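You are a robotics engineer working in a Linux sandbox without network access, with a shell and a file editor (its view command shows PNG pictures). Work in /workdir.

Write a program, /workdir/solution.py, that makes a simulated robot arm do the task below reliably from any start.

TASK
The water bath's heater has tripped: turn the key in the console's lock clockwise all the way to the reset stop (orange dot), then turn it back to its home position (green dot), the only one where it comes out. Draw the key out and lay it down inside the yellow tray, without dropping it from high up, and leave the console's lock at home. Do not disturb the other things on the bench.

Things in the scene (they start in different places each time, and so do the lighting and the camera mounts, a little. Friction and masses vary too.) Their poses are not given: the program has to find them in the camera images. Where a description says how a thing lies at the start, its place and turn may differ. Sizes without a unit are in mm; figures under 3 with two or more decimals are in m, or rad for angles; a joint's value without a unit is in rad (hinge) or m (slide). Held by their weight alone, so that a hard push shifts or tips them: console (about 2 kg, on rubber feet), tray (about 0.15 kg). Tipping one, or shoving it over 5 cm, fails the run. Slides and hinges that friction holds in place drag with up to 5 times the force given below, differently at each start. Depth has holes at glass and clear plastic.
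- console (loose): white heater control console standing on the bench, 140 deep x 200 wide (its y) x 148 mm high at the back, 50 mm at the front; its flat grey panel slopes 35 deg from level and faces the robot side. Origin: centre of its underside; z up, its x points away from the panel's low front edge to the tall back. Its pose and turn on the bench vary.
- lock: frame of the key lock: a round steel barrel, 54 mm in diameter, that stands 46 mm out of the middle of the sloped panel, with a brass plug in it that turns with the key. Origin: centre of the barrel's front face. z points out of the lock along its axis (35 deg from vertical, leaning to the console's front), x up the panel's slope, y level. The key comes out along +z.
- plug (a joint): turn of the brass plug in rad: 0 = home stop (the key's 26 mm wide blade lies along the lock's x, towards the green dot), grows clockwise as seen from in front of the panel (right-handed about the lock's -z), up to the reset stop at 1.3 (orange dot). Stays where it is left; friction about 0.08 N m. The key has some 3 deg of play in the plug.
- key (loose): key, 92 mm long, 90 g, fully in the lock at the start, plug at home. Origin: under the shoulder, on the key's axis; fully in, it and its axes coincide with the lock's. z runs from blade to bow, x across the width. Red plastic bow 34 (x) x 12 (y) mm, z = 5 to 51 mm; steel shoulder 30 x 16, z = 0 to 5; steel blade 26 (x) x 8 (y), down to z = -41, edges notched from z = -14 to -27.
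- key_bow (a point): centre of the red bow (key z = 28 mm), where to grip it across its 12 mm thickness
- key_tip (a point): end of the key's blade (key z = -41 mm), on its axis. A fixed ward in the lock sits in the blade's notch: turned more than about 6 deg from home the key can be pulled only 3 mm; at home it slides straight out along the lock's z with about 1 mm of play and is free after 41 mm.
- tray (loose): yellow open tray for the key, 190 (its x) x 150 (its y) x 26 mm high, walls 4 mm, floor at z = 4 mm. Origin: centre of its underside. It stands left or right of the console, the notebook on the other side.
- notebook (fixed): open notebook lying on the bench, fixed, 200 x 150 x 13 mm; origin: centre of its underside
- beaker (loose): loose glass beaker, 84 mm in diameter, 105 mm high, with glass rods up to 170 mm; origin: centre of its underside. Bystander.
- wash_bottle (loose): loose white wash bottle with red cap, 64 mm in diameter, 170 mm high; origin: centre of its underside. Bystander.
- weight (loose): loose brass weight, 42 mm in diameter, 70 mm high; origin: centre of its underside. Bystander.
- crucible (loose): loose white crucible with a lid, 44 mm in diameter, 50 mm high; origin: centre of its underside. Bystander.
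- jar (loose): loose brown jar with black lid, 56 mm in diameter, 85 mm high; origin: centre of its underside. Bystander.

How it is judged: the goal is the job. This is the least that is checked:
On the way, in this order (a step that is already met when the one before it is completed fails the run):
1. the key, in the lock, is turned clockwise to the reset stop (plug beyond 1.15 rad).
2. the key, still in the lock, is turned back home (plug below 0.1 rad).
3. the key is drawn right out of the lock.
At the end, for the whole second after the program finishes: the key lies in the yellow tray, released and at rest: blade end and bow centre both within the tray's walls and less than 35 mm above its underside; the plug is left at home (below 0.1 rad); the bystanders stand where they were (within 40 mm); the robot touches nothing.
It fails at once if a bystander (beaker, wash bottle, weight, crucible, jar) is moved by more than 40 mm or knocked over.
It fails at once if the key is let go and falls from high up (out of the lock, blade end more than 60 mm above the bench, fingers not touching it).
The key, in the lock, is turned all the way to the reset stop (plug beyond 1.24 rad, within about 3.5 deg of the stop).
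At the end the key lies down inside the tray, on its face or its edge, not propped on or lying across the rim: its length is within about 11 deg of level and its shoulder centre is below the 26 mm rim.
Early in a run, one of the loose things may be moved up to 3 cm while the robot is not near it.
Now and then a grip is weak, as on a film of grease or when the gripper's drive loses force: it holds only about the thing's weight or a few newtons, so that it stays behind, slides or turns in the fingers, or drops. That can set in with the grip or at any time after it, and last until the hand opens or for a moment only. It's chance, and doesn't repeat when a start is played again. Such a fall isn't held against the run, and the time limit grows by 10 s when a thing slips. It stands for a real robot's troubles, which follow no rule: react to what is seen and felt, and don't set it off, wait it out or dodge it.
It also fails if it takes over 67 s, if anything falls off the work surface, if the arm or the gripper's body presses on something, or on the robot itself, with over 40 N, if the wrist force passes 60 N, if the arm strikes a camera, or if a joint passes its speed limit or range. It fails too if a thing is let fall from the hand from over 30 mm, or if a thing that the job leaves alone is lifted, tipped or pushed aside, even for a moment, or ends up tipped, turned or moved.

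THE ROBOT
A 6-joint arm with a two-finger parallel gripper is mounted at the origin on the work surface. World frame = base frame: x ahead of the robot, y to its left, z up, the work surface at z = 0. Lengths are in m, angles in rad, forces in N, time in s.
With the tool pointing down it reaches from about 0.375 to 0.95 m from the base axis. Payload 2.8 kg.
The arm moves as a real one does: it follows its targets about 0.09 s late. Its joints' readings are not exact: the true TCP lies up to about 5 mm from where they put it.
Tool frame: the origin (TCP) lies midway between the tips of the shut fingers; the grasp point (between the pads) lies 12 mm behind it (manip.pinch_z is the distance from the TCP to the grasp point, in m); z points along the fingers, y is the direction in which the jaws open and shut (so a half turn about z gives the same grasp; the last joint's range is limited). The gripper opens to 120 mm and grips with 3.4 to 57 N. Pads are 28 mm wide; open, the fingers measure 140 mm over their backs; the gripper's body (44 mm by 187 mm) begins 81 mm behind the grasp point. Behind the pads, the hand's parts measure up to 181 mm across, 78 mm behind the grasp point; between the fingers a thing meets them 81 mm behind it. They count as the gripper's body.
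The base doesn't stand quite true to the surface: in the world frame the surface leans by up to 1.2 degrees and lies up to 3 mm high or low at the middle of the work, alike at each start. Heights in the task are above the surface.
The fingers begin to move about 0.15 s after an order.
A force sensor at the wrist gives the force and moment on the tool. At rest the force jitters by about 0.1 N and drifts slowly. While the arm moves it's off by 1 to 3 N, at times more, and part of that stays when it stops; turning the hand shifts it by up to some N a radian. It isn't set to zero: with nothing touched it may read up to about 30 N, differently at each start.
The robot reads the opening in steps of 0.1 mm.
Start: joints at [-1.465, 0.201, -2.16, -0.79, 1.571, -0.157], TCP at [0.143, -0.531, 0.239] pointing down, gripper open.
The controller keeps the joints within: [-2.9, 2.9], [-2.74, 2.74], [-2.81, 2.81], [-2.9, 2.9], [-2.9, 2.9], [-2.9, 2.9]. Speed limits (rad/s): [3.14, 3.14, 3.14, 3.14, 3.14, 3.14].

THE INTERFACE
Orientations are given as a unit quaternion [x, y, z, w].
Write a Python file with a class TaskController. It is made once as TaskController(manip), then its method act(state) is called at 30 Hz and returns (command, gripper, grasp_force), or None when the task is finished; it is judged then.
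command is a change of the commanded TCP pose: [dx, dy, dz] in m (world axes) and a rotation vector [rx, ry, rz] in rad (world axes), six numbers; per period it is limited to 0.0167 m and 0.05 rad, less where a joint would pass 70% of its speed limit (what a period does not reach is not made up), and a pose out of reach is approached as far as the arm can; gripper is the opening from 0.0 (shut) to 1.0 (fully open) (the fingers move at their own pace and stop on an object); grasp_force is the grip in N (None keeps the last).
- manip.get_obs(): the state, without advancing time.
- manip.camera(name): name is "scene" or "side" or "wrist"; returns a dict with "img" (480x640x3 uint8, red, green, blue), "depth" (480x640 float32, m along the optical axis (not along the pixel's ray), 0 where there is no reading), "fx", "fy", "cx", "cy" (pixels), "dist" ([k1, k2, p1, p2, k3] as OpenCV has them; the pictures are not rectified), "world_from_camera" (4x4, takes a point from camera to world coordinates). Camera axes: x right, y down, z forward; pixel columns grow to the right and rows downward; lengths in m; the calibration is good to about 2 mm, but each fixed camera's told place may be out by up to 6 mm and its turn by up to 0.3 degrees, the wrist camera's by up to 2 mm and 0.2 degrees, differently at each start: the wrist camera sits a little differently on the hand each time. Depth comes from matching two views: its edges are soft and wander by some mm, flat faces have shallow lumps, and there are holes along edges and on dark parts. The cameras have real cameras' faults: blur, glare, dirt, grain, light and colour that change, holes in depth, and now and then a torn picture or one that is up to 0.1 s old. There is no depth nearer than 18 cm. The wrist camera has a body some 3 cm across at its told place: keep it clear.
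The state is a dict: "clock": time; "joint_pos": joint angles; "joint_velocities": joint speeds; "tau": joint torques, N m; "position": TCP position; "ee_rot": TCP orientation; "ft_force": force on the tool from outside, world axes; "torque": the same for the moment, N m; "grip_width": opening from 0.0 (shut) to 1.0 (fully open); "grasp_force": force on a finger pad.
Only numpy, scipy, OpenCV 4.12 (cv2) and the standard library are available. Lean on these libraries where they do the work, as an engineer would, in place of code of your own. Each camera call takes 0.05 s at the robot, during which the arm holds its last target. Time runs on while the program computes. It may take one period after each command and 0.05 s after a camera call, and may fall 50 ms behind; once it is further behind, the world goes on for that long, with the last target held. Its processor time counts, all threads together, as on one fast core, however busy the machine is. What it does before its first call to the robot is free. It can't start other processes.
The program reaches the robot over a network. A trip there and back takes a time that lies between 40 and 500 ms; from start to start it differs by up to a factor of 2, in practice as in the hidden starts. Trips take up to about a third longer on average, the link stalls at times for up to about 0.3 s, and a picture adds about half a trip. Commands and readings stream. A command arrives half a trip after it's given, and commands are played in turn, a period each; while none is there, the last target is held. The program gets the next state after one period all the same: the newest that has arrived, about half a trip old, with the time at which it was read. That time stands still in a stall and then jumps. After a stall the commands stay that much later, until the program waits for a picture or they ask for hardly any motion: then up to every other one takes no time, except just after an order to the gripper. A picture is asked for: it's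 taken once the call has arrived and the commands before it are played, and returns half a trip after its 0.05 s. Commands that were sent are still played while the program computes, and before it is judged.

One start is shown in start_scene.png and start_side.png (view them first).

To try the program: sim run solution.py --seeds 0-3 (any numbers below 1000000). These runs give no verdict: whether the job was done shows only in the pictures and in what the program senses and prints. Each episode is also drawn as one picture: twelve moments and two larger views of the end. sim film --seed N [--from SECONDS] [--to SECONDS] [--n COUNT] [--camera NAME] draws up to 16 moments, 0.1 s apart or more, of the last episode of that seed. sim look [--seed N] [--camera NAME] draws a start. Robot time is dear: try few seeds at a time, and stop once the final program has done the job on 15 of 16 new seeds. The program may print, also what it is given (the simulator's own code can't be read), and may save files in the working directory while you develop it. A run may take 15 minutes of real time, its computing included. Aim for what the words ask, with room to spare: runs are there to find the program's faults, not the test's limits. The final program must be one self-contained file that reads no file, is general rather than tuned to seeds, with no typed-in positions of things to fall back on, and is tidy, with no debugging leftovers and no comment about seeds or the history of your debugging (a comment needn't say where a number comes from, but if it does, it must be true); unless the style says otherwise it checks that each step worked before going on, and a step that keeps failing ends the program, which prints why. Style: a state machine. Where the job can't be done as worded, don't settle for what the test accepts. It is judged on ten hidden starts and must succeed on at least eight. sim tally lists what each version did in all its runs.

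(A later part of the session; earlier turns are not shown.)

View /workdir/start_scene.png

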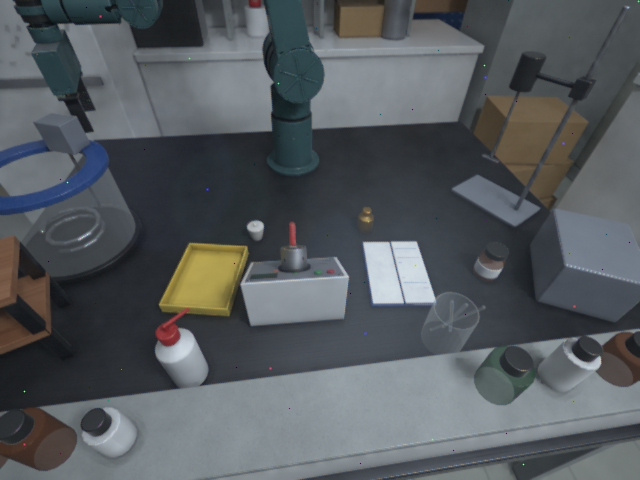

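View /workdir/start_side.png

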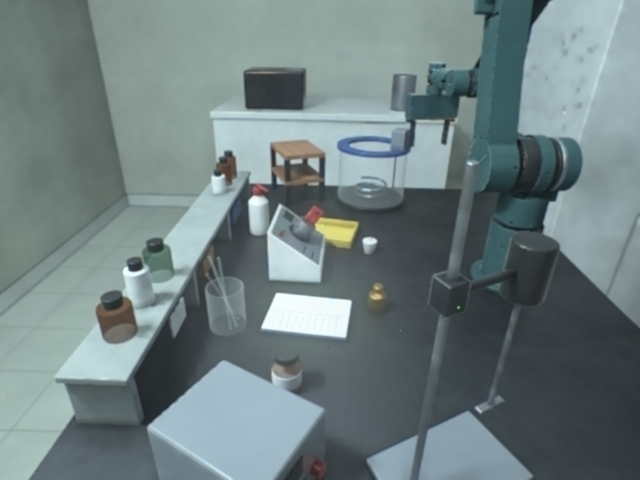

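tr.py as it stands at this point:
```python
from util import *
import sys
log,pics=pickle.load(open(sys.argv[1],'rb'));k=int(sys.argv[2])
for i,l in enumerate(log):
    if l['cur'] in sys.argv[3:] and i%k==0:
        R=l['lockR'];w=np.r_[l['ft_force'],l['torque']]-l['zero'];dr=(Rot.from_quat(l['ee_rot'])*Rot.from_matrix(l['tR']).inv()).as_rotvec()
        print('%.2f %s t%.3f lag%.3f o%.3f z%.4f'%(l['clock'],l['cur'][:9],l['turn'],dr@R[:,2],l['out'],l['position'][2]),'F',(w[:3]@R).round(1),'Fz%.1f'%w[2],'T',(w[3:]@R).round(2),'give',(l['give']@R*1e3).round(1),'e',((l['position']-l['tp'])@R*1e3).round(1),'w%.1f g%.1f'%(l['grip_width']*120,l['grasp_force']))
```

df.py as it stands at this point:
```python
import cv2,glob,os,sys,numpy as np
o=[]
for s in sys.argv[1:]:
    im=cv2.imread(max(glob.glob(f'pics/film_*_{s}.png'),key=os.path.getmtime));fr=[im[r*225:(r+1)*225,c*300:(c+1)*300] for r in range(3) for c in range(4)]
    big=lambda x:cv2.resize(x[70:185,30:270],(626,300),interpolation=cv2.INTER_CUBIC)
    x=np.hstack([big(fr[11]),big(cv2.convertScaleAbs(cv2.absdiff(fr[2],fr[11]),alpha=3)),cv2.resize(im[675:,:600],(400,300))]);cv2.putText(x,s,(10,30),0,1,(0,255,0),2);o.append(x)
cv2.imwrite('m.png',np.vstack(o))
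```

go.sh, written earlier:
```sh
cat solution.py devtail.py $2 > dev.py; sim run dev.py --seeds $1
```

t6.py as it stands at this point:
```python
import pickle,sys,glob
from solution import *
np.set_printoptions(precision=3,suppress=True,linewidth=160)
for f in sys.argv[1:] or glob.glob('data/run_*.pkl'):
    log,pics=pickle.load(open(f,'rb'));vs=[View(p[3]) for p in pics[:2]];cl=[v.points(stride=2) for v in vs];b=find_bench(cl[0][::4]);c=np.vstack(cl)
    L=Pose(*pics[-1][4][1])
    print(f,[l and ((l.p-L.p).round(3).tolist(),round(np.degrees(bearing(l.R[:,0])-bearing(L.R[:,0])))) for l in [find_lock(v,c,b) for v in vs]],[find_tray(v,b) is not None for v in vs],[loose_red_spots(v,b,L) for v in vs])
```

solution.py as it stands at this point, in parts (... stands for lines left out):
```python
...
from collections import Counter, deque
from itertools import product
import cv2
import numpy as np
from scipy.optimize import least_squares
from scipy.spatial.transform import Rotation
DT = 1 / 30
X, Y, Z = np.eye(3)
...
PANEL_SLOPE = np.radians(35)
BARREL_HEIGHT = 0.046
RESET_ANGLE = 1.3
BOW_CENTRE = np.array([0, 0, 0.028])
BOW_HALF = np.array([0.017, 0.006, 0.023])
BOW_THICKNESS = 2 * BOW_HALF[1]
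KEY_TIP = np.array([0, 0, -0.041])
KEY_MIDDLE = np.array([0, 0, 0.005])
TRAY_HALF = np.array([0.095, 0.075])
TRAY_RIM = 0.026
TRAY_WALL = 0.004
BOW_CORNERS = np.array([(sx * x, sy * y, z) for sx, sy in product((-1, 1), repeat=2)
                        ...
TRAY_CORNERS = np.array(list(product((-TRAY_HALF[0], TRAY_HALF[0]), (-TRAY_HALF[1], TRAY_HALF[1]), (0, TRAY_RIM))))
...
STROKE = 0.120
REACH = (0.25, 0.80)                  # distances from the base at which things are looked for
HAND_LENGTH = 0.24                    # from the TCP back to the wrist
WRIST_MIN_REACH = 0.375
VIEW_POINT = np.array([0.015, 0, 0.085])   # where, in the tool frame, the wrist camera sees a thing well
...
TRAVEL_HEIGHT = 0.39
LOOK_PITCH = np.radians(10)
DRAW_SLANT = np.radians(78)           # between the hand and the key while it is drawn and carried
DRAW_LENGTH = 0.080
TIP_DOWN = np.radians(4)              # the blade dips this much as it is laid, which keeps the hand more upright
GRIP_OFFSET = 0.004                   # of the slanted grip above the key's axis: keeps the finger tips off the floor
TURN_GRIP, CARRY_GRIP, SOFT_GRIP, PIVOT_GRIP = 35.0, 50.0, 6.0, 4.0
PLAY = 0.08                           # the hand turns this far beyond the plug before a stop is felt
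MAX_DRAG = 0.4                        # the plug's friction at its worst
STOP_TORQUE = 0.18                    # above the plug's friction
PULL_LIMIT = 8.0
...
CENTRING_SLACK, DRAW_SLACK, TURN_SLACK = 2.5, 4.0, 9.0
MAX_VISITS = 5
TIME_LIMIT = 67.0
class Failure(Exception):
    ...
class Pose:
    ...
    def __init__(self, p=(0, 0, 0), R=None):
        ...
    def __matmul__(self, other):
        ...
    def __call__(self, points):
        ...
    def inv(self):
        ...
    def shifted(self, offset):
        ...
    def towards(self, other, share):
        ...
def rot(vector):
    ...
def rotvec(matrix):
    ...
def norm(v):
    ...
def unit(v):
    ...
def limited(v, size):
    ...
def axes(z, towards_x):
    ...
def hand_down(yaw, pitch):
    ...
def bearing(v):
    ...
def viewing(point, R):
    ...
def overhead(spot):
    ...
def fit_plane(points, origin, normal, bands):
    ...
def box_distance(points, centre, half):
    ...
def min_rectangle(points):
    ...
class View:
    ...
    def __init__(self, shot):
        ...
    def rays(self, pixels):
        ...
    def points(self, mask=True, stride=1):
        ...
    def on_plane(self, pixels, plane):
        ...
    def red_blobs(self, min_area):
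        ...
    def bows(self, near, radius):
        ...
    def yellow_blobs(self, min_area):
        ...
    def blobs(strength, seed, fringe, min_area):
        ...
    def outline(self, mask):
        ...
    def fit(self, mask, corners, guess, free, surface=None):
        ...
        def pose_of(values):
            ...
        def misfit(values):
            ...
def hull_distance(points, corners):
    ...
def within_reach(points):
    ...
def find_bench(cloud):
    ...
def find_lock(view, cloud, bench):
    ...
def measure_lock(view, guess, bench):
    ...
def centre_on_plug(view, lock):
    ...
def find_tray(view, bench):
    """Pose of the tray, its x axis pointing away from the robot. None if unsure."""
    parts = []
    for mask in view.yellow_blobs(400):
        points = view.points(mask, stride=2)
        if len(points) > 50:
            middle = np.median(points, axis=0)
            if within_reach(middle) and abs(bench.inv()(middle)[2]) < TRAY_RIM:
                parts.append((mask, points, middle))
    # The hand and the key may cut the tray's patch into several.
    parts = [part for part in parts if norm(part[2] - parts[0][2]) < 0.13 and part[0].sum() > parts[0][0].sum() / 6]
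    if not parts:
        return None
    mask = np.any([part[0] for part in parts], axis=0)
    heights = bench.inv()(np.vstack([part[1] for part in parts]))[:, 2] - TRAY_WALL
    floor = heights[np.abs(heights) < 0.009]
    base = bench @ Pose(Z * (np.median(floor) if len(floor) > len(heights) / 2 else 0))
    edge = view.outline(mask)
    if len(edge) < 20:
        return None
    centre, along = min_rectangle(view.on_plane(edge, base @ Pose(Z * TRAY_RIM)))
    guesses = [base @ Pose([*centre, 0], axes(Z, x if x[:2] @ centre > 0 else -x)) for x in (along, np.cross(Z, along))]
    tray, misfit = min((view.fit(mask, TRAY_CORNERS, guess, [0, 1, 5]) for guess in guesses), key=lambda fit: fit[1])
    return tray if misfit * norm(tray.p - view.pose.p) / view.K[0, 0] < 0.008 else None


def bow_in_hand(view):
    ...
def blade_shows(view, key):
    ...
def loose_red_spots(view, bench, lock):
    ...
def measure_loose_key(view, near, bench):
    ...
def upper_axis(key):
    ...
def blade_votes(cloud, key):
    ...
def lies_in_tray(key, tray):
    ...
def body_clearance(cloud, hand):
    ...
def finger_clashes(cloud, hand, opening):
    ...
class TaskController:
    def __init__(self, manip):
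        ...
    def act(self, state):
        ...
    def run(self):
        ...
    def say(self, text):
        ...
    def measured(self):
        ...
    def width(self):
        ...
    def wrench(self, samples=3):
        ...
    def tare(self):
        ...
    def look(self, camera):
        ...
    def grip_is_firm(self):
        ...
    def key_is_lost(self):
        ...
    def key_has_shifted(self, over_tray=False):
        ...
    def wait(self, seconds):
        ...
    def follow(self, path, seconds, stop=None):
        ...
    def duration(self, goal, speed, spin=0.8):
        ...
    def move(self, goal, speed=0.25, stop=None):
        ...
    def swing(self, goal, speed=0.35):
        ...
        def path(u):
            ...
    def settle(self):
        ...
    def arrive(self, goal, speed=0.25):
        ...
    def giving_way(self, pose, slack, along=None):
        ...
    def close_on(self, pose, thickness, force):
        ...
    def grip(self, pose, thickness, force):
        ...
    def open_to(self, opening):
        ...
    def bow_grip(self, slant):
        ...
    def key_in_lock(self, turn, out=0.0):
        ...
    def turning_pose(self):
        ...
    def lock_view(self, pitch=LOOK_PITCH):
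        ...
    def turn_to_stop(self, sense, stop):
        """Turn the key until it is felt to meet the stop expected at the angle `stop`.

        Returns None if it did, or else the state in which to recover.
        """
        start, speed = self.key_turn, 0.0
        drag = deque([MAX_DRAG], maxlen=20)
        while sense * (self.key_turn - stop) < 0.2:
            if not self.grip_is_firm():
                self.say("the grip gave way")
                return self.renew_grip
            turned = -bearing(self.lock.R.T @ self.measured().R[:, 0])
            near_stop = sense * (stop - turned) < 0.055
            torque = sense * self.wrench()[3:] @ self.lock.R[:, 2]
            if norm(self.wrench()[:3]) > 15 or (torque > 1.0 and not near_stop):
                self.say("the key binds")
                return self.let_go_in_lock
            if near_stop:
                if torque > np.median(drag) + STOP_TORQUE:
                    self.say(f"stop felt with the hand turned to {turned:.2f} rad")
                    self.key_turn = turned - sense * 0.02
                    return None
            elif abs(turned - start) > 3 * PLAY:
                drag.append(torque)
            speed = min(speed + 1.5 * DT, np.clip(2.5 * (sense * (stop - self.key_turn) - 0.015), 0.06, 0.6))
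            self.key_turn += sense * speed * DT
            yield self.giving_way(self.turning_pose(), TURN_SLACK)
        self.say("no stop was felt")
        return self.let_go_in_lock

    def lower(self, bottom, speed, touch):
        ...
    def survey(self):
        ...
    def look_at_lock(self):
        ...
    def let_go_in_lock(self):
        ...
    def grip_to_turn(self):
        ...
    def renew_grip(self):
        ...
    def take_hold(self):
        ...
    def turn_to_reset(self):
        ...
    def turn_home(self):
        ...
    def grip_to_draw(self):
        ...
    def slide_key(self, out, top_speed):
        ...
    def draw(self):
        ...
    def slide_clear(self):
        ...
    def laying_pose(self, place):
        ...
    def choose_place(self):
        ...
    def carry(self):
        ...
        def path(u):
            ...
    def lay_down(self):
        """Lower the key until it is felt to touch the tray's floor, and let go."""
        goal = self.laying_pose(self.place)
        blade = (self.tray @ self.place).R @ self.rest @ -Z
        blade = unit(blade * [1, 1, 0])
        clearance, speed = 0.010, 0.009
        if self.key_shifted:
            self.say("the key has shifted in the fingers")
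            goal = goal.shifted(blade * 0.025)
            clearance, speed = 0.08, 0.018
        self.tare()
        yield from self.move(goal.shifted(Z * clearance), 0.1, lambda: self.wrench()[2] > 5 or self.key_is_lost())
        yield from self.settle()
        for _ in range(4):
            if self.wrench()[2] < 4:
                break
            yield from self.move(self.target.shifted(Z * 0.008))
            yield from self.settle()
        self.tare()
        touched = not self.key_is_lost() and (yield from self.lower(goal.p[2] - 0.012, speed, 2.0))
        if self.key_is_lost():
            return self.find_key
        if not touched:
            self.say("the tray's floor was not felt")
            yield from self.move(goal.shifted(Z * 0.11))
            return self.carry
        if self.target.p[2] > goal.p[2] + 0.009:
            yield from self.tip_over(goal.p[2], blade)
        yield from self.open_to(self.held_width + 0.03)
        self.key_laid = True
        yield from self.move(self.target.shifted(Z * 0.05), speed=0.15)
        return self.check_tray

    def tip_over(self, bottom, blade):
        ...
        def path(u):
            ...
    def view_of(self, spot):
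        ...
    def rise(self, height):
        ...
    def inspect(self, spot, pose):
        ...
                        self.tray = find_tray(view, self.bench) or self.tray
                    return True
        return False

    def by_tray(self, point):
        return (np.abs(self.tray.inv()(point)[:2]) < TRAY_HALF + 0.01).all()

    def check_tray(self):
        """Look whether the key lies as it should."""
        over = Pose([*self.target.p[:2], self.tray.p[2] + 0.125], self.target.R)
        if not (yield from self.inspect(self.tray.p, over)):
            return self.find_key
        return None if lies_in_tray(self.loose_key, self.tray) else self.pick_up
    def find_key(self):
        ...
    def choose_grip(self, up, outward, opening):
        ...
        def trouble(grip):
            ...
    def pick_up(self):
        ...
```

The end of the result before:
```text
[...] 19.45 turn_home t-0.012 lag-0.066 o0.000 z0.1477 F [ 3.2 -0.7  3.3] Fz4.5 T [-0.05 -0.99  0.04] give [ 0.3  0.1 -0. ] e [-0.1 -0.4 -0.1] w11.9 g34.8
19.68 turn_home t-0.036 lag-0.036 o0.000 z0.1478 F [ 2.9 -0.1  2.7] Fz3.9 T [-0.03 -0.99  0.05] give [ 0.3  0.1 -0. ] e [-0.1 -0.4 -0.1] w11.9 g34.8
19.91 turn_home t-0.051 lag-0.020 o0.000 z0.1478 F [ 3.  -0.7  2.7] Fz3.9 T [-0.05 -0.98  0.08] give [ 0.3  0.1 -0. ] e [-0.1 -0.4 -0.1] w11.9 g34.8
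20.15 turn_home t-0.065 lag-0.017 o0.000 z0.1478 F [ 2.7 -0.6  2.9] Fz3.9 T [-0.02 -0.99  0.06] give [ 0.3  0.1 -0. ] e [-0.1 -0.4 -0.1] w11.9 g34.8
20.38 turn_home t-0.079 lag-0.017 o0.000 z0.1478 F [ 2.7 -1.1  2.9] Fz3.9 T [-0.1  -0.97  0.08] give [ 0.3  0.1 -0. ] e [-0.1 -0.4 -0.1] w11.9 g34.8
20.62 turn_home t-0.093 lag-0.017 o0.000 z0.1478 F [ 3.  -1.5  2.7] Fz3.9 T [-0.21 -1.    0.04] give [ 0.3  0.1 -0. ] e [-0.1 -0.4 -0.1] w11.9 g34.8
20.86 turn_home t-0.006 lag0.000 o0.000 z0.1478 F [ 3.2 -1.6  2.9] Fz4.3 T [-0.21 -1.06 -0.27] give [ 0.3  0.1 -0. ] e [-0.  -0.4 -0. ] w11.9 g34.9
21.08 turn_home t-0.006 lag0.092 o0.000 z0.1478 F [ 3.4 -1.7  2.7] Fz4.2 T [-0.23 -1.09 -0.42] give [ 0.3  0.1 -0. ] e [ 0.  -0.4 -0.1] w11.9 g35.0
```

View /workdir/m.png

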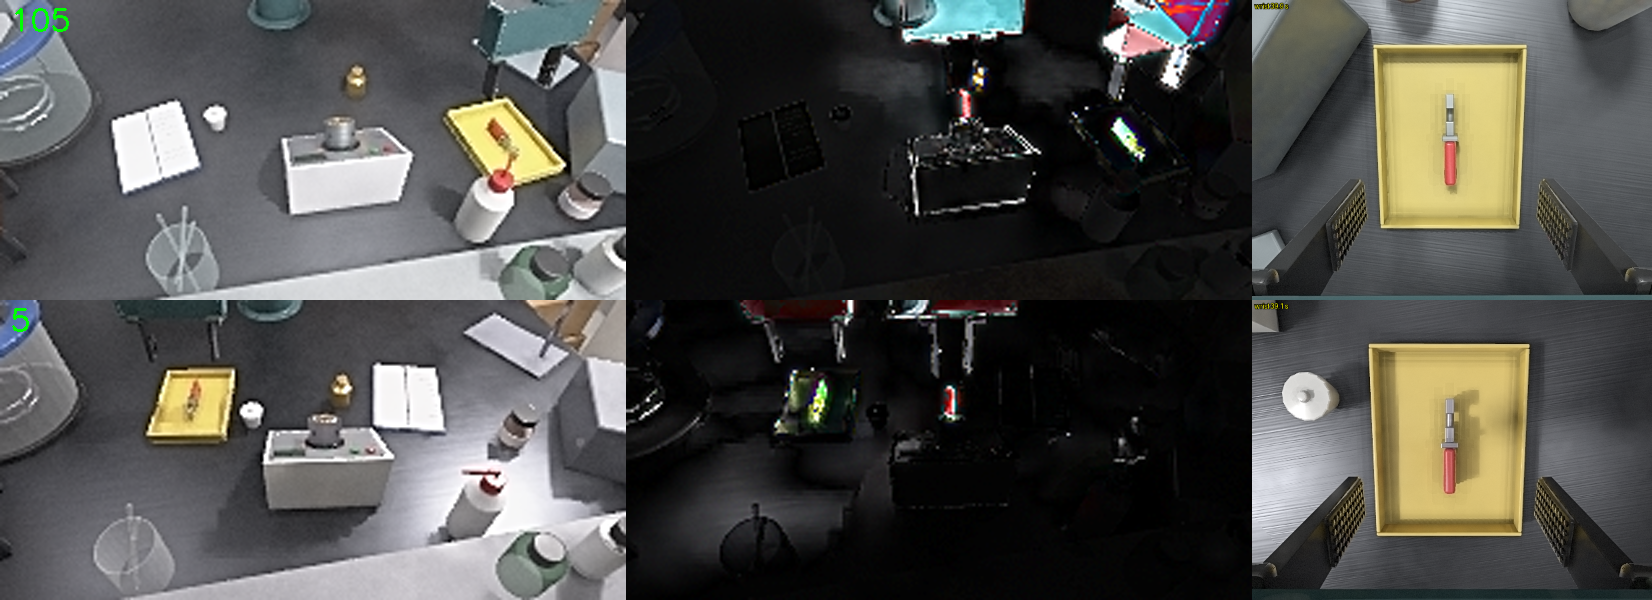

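```bash
cd /workdir; python3 - <<'E'
s=open('solution.py').read()
def rep(a,b,n=1):
    global s
    assert s.count(a)==n,a
    s=s.replace(a,b)
rep('''    floor = heights[np.abs(heights) < 0.009]
    base = bench @ Pose(Z * (np.median(floor) if len(floor) > len(heights) / 2 else 0))
''','''    # The floor is the level most points share; where glare has robbed it of depth, the bench stands in.
    floor = heights[np.abs(heights - np.median(heights)) < 0.004]
    base = bench @ Pose(Z * (np.median(floor) if len(floor) > len(heights) / 2 else 0))
''')
rep('''            yield self.giving_way(self.turning_pose(), TURN_SLACK)
''','''            if self.wrench()[2] < -1.5:
                # Press rather than pull: the console's feet need its weight to withstand the turning.
                self.give = self.give - Z * 0.008 * DT
            yield self.giving_way(self.turning_pose(), TURN_SLACK)
''')
rep("self.lower(goal.p[2] - 0.012, speed, 2.0)","self.lower(goal.p[2] - 0.02, speed, 2.0)")
open('solution.py','w').write(s)
E
cat > t8.py <<'E'
import pickle,sys,glob
from solution import *
for f in glob.glob('data/run_*.pkl'):
    log,pics=pickle.load(open(f,'rb'));b=Pose(*pics[-1][4][0])
    z=min(l['position'][2] for l in log if l['cur']=='lay_down') if any(l['cur']=='lay_down' for l in log) else 0
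    o=[]
    for p in pics[:2]+[p for p in pics if p[0] in('carry','check_tray')][:1]:
        t=find_tray(View(p[3]),b);o.append(t and round(float(t.p[2]),4))
    print(f,o,'bench there %.4f'%(t.p[2]-b.inv()(t.p)[2]),'lowest tcp - tray %.4f'%(z-t.p[2]))
E
python3 t8.py; bash go.sh 105 > /tmp/o;  grep -vE "   (lock|place)" /tmp/o; for f in $(grep -o 'data/run_.*pkl' /tmp/o); do python3 tr.py $f 7 turn_to_reset turn_home | cut -c1-160; done; python3 df.py 105
```

View /workdir/m.png

```text
data/run_5750a0.pkl [0.0087, 0.0081, 0.0075] bench there 0.0080 lowest tcp - tray 0.0143
data/run_6b0e56.pkl [-0.0091, -0.0087, -0.0036] bench there -0.0089 lowest tcp - tray 0.0124
data/run_ead13f.pkl [0.0098, 0.0062, 0.0032] bench there 0.0095 lowest tcp - tray 0.0180
data/run_5f00bb.pkl [0.0077, 0.0074, 0.0066] bench there 0.0076 lowest tcp - tray -0.0066
data/run_9e86a5.pkl [-0.0004, -0.0031, -0.003] bench there -0.0005 lowest tcp - tray 0.0108
data/run_2a1290.pkl [-0.0014, -0.0013, -0.0031] bench there -0.0017 lowest tcp - tray 0.0151
data/run_2147708.pkl [-0.004, -0.0036, -0.0023] bench there -0.0040 lowest tcp - tray 0.0133
data/run_ee9374.pkl [0.0098, 0.0091, 0.0033] bench there 0.0094 lowest tcp - tray 0.0198
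data/run_41f3d3.pkl [0.0048, 0.0049, -0.0052] bench there 0.0046 lowest tcp - tray 0.0152
data/run_8dd58e.pkl [-0.0042, -0.001, -0.007] bench there -0.0042 lowest tcp - tray 0.0053
data/run_2148284.pkl [0.0098, 0.0091, 0.0041] bench there 0.0094 lowest tcp - tray 0.0177
data/run_90bd05.pkl [0.0048, 0.0053, 0.0065] bench there 0.0048 lowest tcp - tray 0.0087
data/run_2148285.pkl [0.0039, -0.0027, -0.0042] bench there 0.0036 lowest tcp - tray 0.0132
data/run_08ac77.pkl [-0.0041, -0.0005, -0.0028] bench there -0.0035 lowest tcp - tray 0.0147
data/run_be1d7d.pkl [0.0048, 0.0049, -0.0052] bench there 0.0046 lowest tcp - tray 0.0152
data/run_19578a.pkl [0.001, 0.0002, -0.0033] bench there 0.0014 lowest tcp - tray 0.0151
data/run_fdb01a.pkl [-0.0091, -0.0087, -0.0036] bench there -0.0089 lowest tcp - tray 0.0495
seed 105: ran (36.95 s, 0.17 s of it while the program computed)
  peaks (forces smoothed over 0.04 s; joint_speed as a share of its limit): {'wrist_N': 11.62, 'joint_speed': 0.52}
  printed:
    LOG data/run_323a29.pkl
      0.0 s  survey
      4.5 s  look_at_lock
      6.3 s  grip_to_turn
      9.6 s  turn_to_reset
     14.2 s  stop felt with the hand turned to 1.42 rad
     14.2 s  turn_home
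     18.3 s  stop felt with the hand turned to -0.07 rad
     18.7 s  grip_to_draw
     23.9 s  draw
     27.3 s  carry
     30.1 s  lay_down
     34.5 s  check_tray
     35.5 s  done: the lock is reset and at home, and the key lies in the tray
       key in tray [ 0.01  -0.001  0.019] tilt 3.1 [1. 0. 0.]
seed 105 drawn, picture: /workdir/pics/film_34_105.png
1 run
9.73 turn_to_r t0.035 lag0.035 o0.000 z0.1514 F [0.  0.4 0.4] Fz0.3 T [ 0.13 -0.01 -0.01] give [0. 0. 0.] e [1.4 0.4 0. ] w11.9 g35.0
9.97 turn_to_r t0.150 lag0.096 o0.000 z0.1515 F [ 1.   1.3 -0.2] Fz0.4 T [ 0.34 -0.15  0.03] give [0. 0. 0.] e [1.5 0.7 0.1] w11.9 g35.0
10.20 turn_to_r t0.290 lag0.113 o0.000 z0.1515 F [ 0.8  0.2 -0. ] Fz0.4 T [ 0.23 -0.17  0.4 ] give [0. 0. 0.] e [1.5 0.6 0.1] w11.9 g35.0
10.43 turn_to_r t0.430 lag0.113 o0.000 z0.1515 F [0.5 0.6 0.1] Fz0.3 T [ 0.1  -0.05  0.43] give [0. 0. 0.] e [1.4 0.4 0.1] w11.9 g35.0
10.66 turn_to_r t0.570 lag0.144 o0.000 z0.1514 F [-0.7 -0.9  0.3] Fz-0.1 T [-0.    0.04  0.43] give [0. 0. 0.] e [1.4 0.2 0.1] w11.9 g35.0
10.90 turn_to_r t0.710 lag0.143 o0.000 z0.1514 F [-0.6 -1.3  1. ] Fz0.5 T [-0.13  0.19  0.44] give [0. 0. 0.] e [1.3 0.  0. ] w11.9 g35.0
11.12 turn_to_r t0.850 lag0.148 o0.000 z0.1513 F [-1.8 -1.   1.6] Fz0.4 T [-0.23  0.39  0.45] give [0. 0. 0.] e [ 1.2 -0.1  0. ] w11.9 g35.0
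11.12 turn_to_r t0.990 lag0.288 o0.000 z0.1513 F [-1.8 -1.   1.6] Fz0.4 T [-0.23  0.39  0.45] give [0. 0. 0.] e [ 1.2 -0.1  0. ] w11.9 g35.0
11.60 turn_to_r t1.130 lag0.234 o0.000 z0.1512 F [-1.6 -2.3  3.3] Fz1.9 T [-0.38  0.7   0.47] give [0. 0. 0.] e [ 1.  -0.4  0. ] w11.9 g35.0
11.72 turn_to_r t1.237 lag0.267 o0.000 z0.1511 F [-3.3 -2.1  3.6] Fz1.1 T [-0.42  0.84  0.45] give [0. 0. 0.] e [ 0.9 -0.4  0. ] w11.9 g35.0
12.06 turn_to_r t1.295 lag0.130 o0.000 z0.1509 F [-3.  -1.4  2.1] Fz0.0 T [-0.36  0.91  0.44] give [0. 0. 0.] e [ 0.7 -0.4 -0.1] w11.9 g35.0
12.30 turn_to_r t1.327 lag0.069 o0.000 z0.1509 F [-3.1 -1.3  1.1] Fz-0.8 T [-0.33  0.85  0.44] give [0. 0. 0.] e [ 0.7 -0.4 -0.2] w11.9 g35.0
12.47 turn_to_r t1.345 lag0.046 o0.000 z0.1508 F [-3.2 -1.2  1.1] Fz-0.9 T [-0.25  0.9   0.43] give [0. 0. 0.] e [ 0.6 -0.4 -0.2] w11.9 g35.0
12.77 turn_to_r t1.359 lag0.024 o0.000 z0.1508 F [-3.3 -0.9  1.4] Fz-0.7 T [-0.14  0.98  0.42] give [0. 0. 0.] e [ 0.6 -0.4 -0.2] w11.9 g35.0
13.00 turn_to_r t1.373 lag0.022 o0.000 z0.1508 F [-4.6 -0.6 -2.9] Fz-5.0 T [-0.06  1.21  0.42] give [-0.8  0.  -1.1] e [ 1.3 -0.5  1. ] w11.9 g35.0
13.23 turn_to_r t1.387 lag0.022 o0.000 z0.1509 F [-5.4  0.4 -4.7] Fz-6.9 T [0.04 1.4  0.41] give [-1.8  0.  -2.6] e [ 2.8 -0.4  2.3] w11.9 g35.0
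13.46 turn_to_r t1.401 lag0.023 o0.000 z0.1518 F [-6.  -0.4 -4.2] Fz-6.9 T [-0.12  1.73  0.34] give [-2.9  0.1 -4.2] e [ 4.9 -0.5  4.2] w11.9 g35.1
13.70 turn_to_r t1.415 lag0.023 o0.000 z0.1517 F [-3.  -1.3  5.5] Fz2.8 T [-0.28  1.23  0.41] give [-3.5  0.1 -5.1] e [ 6.  -0.4  4.6] w11.9 g35.1
13.93 turn_to_r t1.429 lag0.024 o0.000 z0.1506 F [-0.9 -0.4 10.2] Fz7.9 T [-0.32  0.8   0.42] give [-3.5  0.1 -5.1] e [ 5.9 -0.4  3.4] w11.9 g35.1
14.16 turn_home t1.395 lag-0.022 o0.000 z0.1506 F [-0.7 -1.  11.8] Fz9.3 T [-0.32  0.78  0.66] give [-3.5  0.1 -4.7] e [ 6.  -0.4  3. ] w12.0 g35.3
14.39 turn_home t1.337 lag-0.093 o0.000 z0.1507 F [ 0.7 -0.   8.9] Fz7.7 T [-0.26  0.39  0.84] give [-3.5  0.  -4.3] e [ 6.2 -0.2  2.6] w12.0 g35.4
14.63 turn_home t1.207 lag-0.184 o0.000 z0.1505 F [-0.4 -0.2  9.6] Fz7.7 T [-0.27  0.54  0.17] give [-3.5  0.  -4.3] e [ 6.  -0.3  2.5] w11.9 g35.0
14.87 turn_home t1.067 lag-0.238 o0.000 z0.1506 F [-0.4 -0.3  8.4] Fz6.7 T [-0.04  0.27  0.02] give [-3.5  0.  -4.3] e [6.1 0.  2.5] w11.9 g35.0
15.10 turn_home t0.927 lag-0.244 o0.000 z0.1508 F [2.3 1.2 6.9] Fz7.0 T [ 0.12  0.02 -0.38] give [-3.5  0.  -4.3] e [6.4 0.2 2.5] w11.9 g35.1
15.32 turn_home t0.787 lag-0.249 o0.000 z0.1509 F [3.6 1.4 5.4] Fz6.5 T [ 0.2  -0.21 -0.38] give [-3.5  0.  -4.3] e [6.6 0.3 2.5] w11.9 g35.1
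15.56 turn_home t0.647 lag-0.249 o0.000 z0.1511 F [4.9 2.  4.1] Fz6.2 T [ 0.3  -0.48 -0.37] give [-3.5  0.  -4.3] e [6.8 0.4 2.6] w11.9 g35.1
15.80 turn_home t0.507 lag-0.243 o0.000 z0.1512 F [5.1 1.7 4. ] Fz6.2 T [ 0.4  -0.75 -0.38] give [-3.5  0.  -4.3] e [6.9 0.6 2.6] w11.9 g35.1
16.02 turn_home t0.367 lag-0.248 o0.000 z0.1513 F [6.3 3.2 1.1] Fz4.4 T [ 0.54 -0.87 -0.35] give [-3.5  0.  -4.3] e [7.1 0.8 2.7] w11.9 g35.1
16.27 turn_home t0.227 lag-0.243 o0.000 z0.1514 F [5.5 4.2 1.1] Fz3.9 T [ 0.55 -1.03 -0.37] give [-3.5  0.  -4.3] e [7.2 1.1 2.7] w11.9 g35.1
16.50 turn_home t0.099 lag-0.231 o0.000 z0.1514 F [4.7 4.4 3.1] Fz5.1 T [ 0.56 -0.85 -0.36] give [-3.5  0.  -4.3] e [7.1 1.2 2.8] w11.9 g35.1
16.73 turn_home t0.024 lag-0.165 o0.000 z0.1514 F [4.9 5.2 2.9] Fz5.1 T [ 0.62 -0.88 -0.37] give [-3.5  0.  -4.3] e [7.2 1.4 2.8] w11.9 g35.1
16.97 turn_home t-0.017 lag-0.095 o0.000 z0.1514 F [4.8 4.7 4.2] Fz6.1 T [ 0.66 -0.9  -0.39] give [-3.5  0.  -4.3] e [7.1 1.6 2.8] w11.9 g35.1
17.20 turn_home t-0.039 lag-0.055 o0.000 z0.1514 F [4.2 4.5 3.7] Fz5.4 T [ 0.72 -0.83 -0.39] give [-3.5  0.  -4.3] e [7.1 1.7 2.8] w11.9 g35.1
17.43 turn_home t-0.053 lag-0.036 o0.000 z0.1514 F [3.9 4.9 4.1] Fz5.5 T [ 0.73 -0.84 -0.4 ] give [-3.5  0.  -4.3] e [7.1 1.8 2.8] w11.9 g35.1
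17.67 turn_home t-0.067 lag-0.031 o0.000 z0.1514 F [3.8 5.  3.9] Fz5.3 T [ 0.73 -0.84 -0.39] give [-3.5  0.  -4.3] e [7.1 1.8 2.8] w11.9 g35.1
17.84 turn_home t-0.081 lag-0.035 o0.000 z0.1514 F [4.  4.9 4.5] Fz5.9 T [ 0.74 -0.83 -0.39] give [-3.5  0.  -4.3] e [7.1 1.9 2.8] w11.9 g35.1
18.13 turn_home t-0.095 lag-0.032 o0.000 z0.1514 F [3.  4.1 4.9] Fz5.7 T [ 0.67 -0.73 -0.54] give [-3.5  0.  -4.3] e [7.  1.7 2.8] w11.9 g35.1
18.37 turn_home t0.010 lag0.030 o0.000 z0.1514 F [3.1 2.3 5. ] Fz5.8 T [ 0.4  -0.7  -0.65] give [-3.5  0.  -4.3] e [7.  1.3 2.8] w11.9 g35.1
18.59 turn_home t0.010 lag0.097 o0.000 z0.1514 F [3.2 1.4 5.1] Fz6.0 T [ 0.35 -0.68 -0.77] give [-3.5  0.  -4.3] e [7.  1.  2.8] w11.9 g35.2
```

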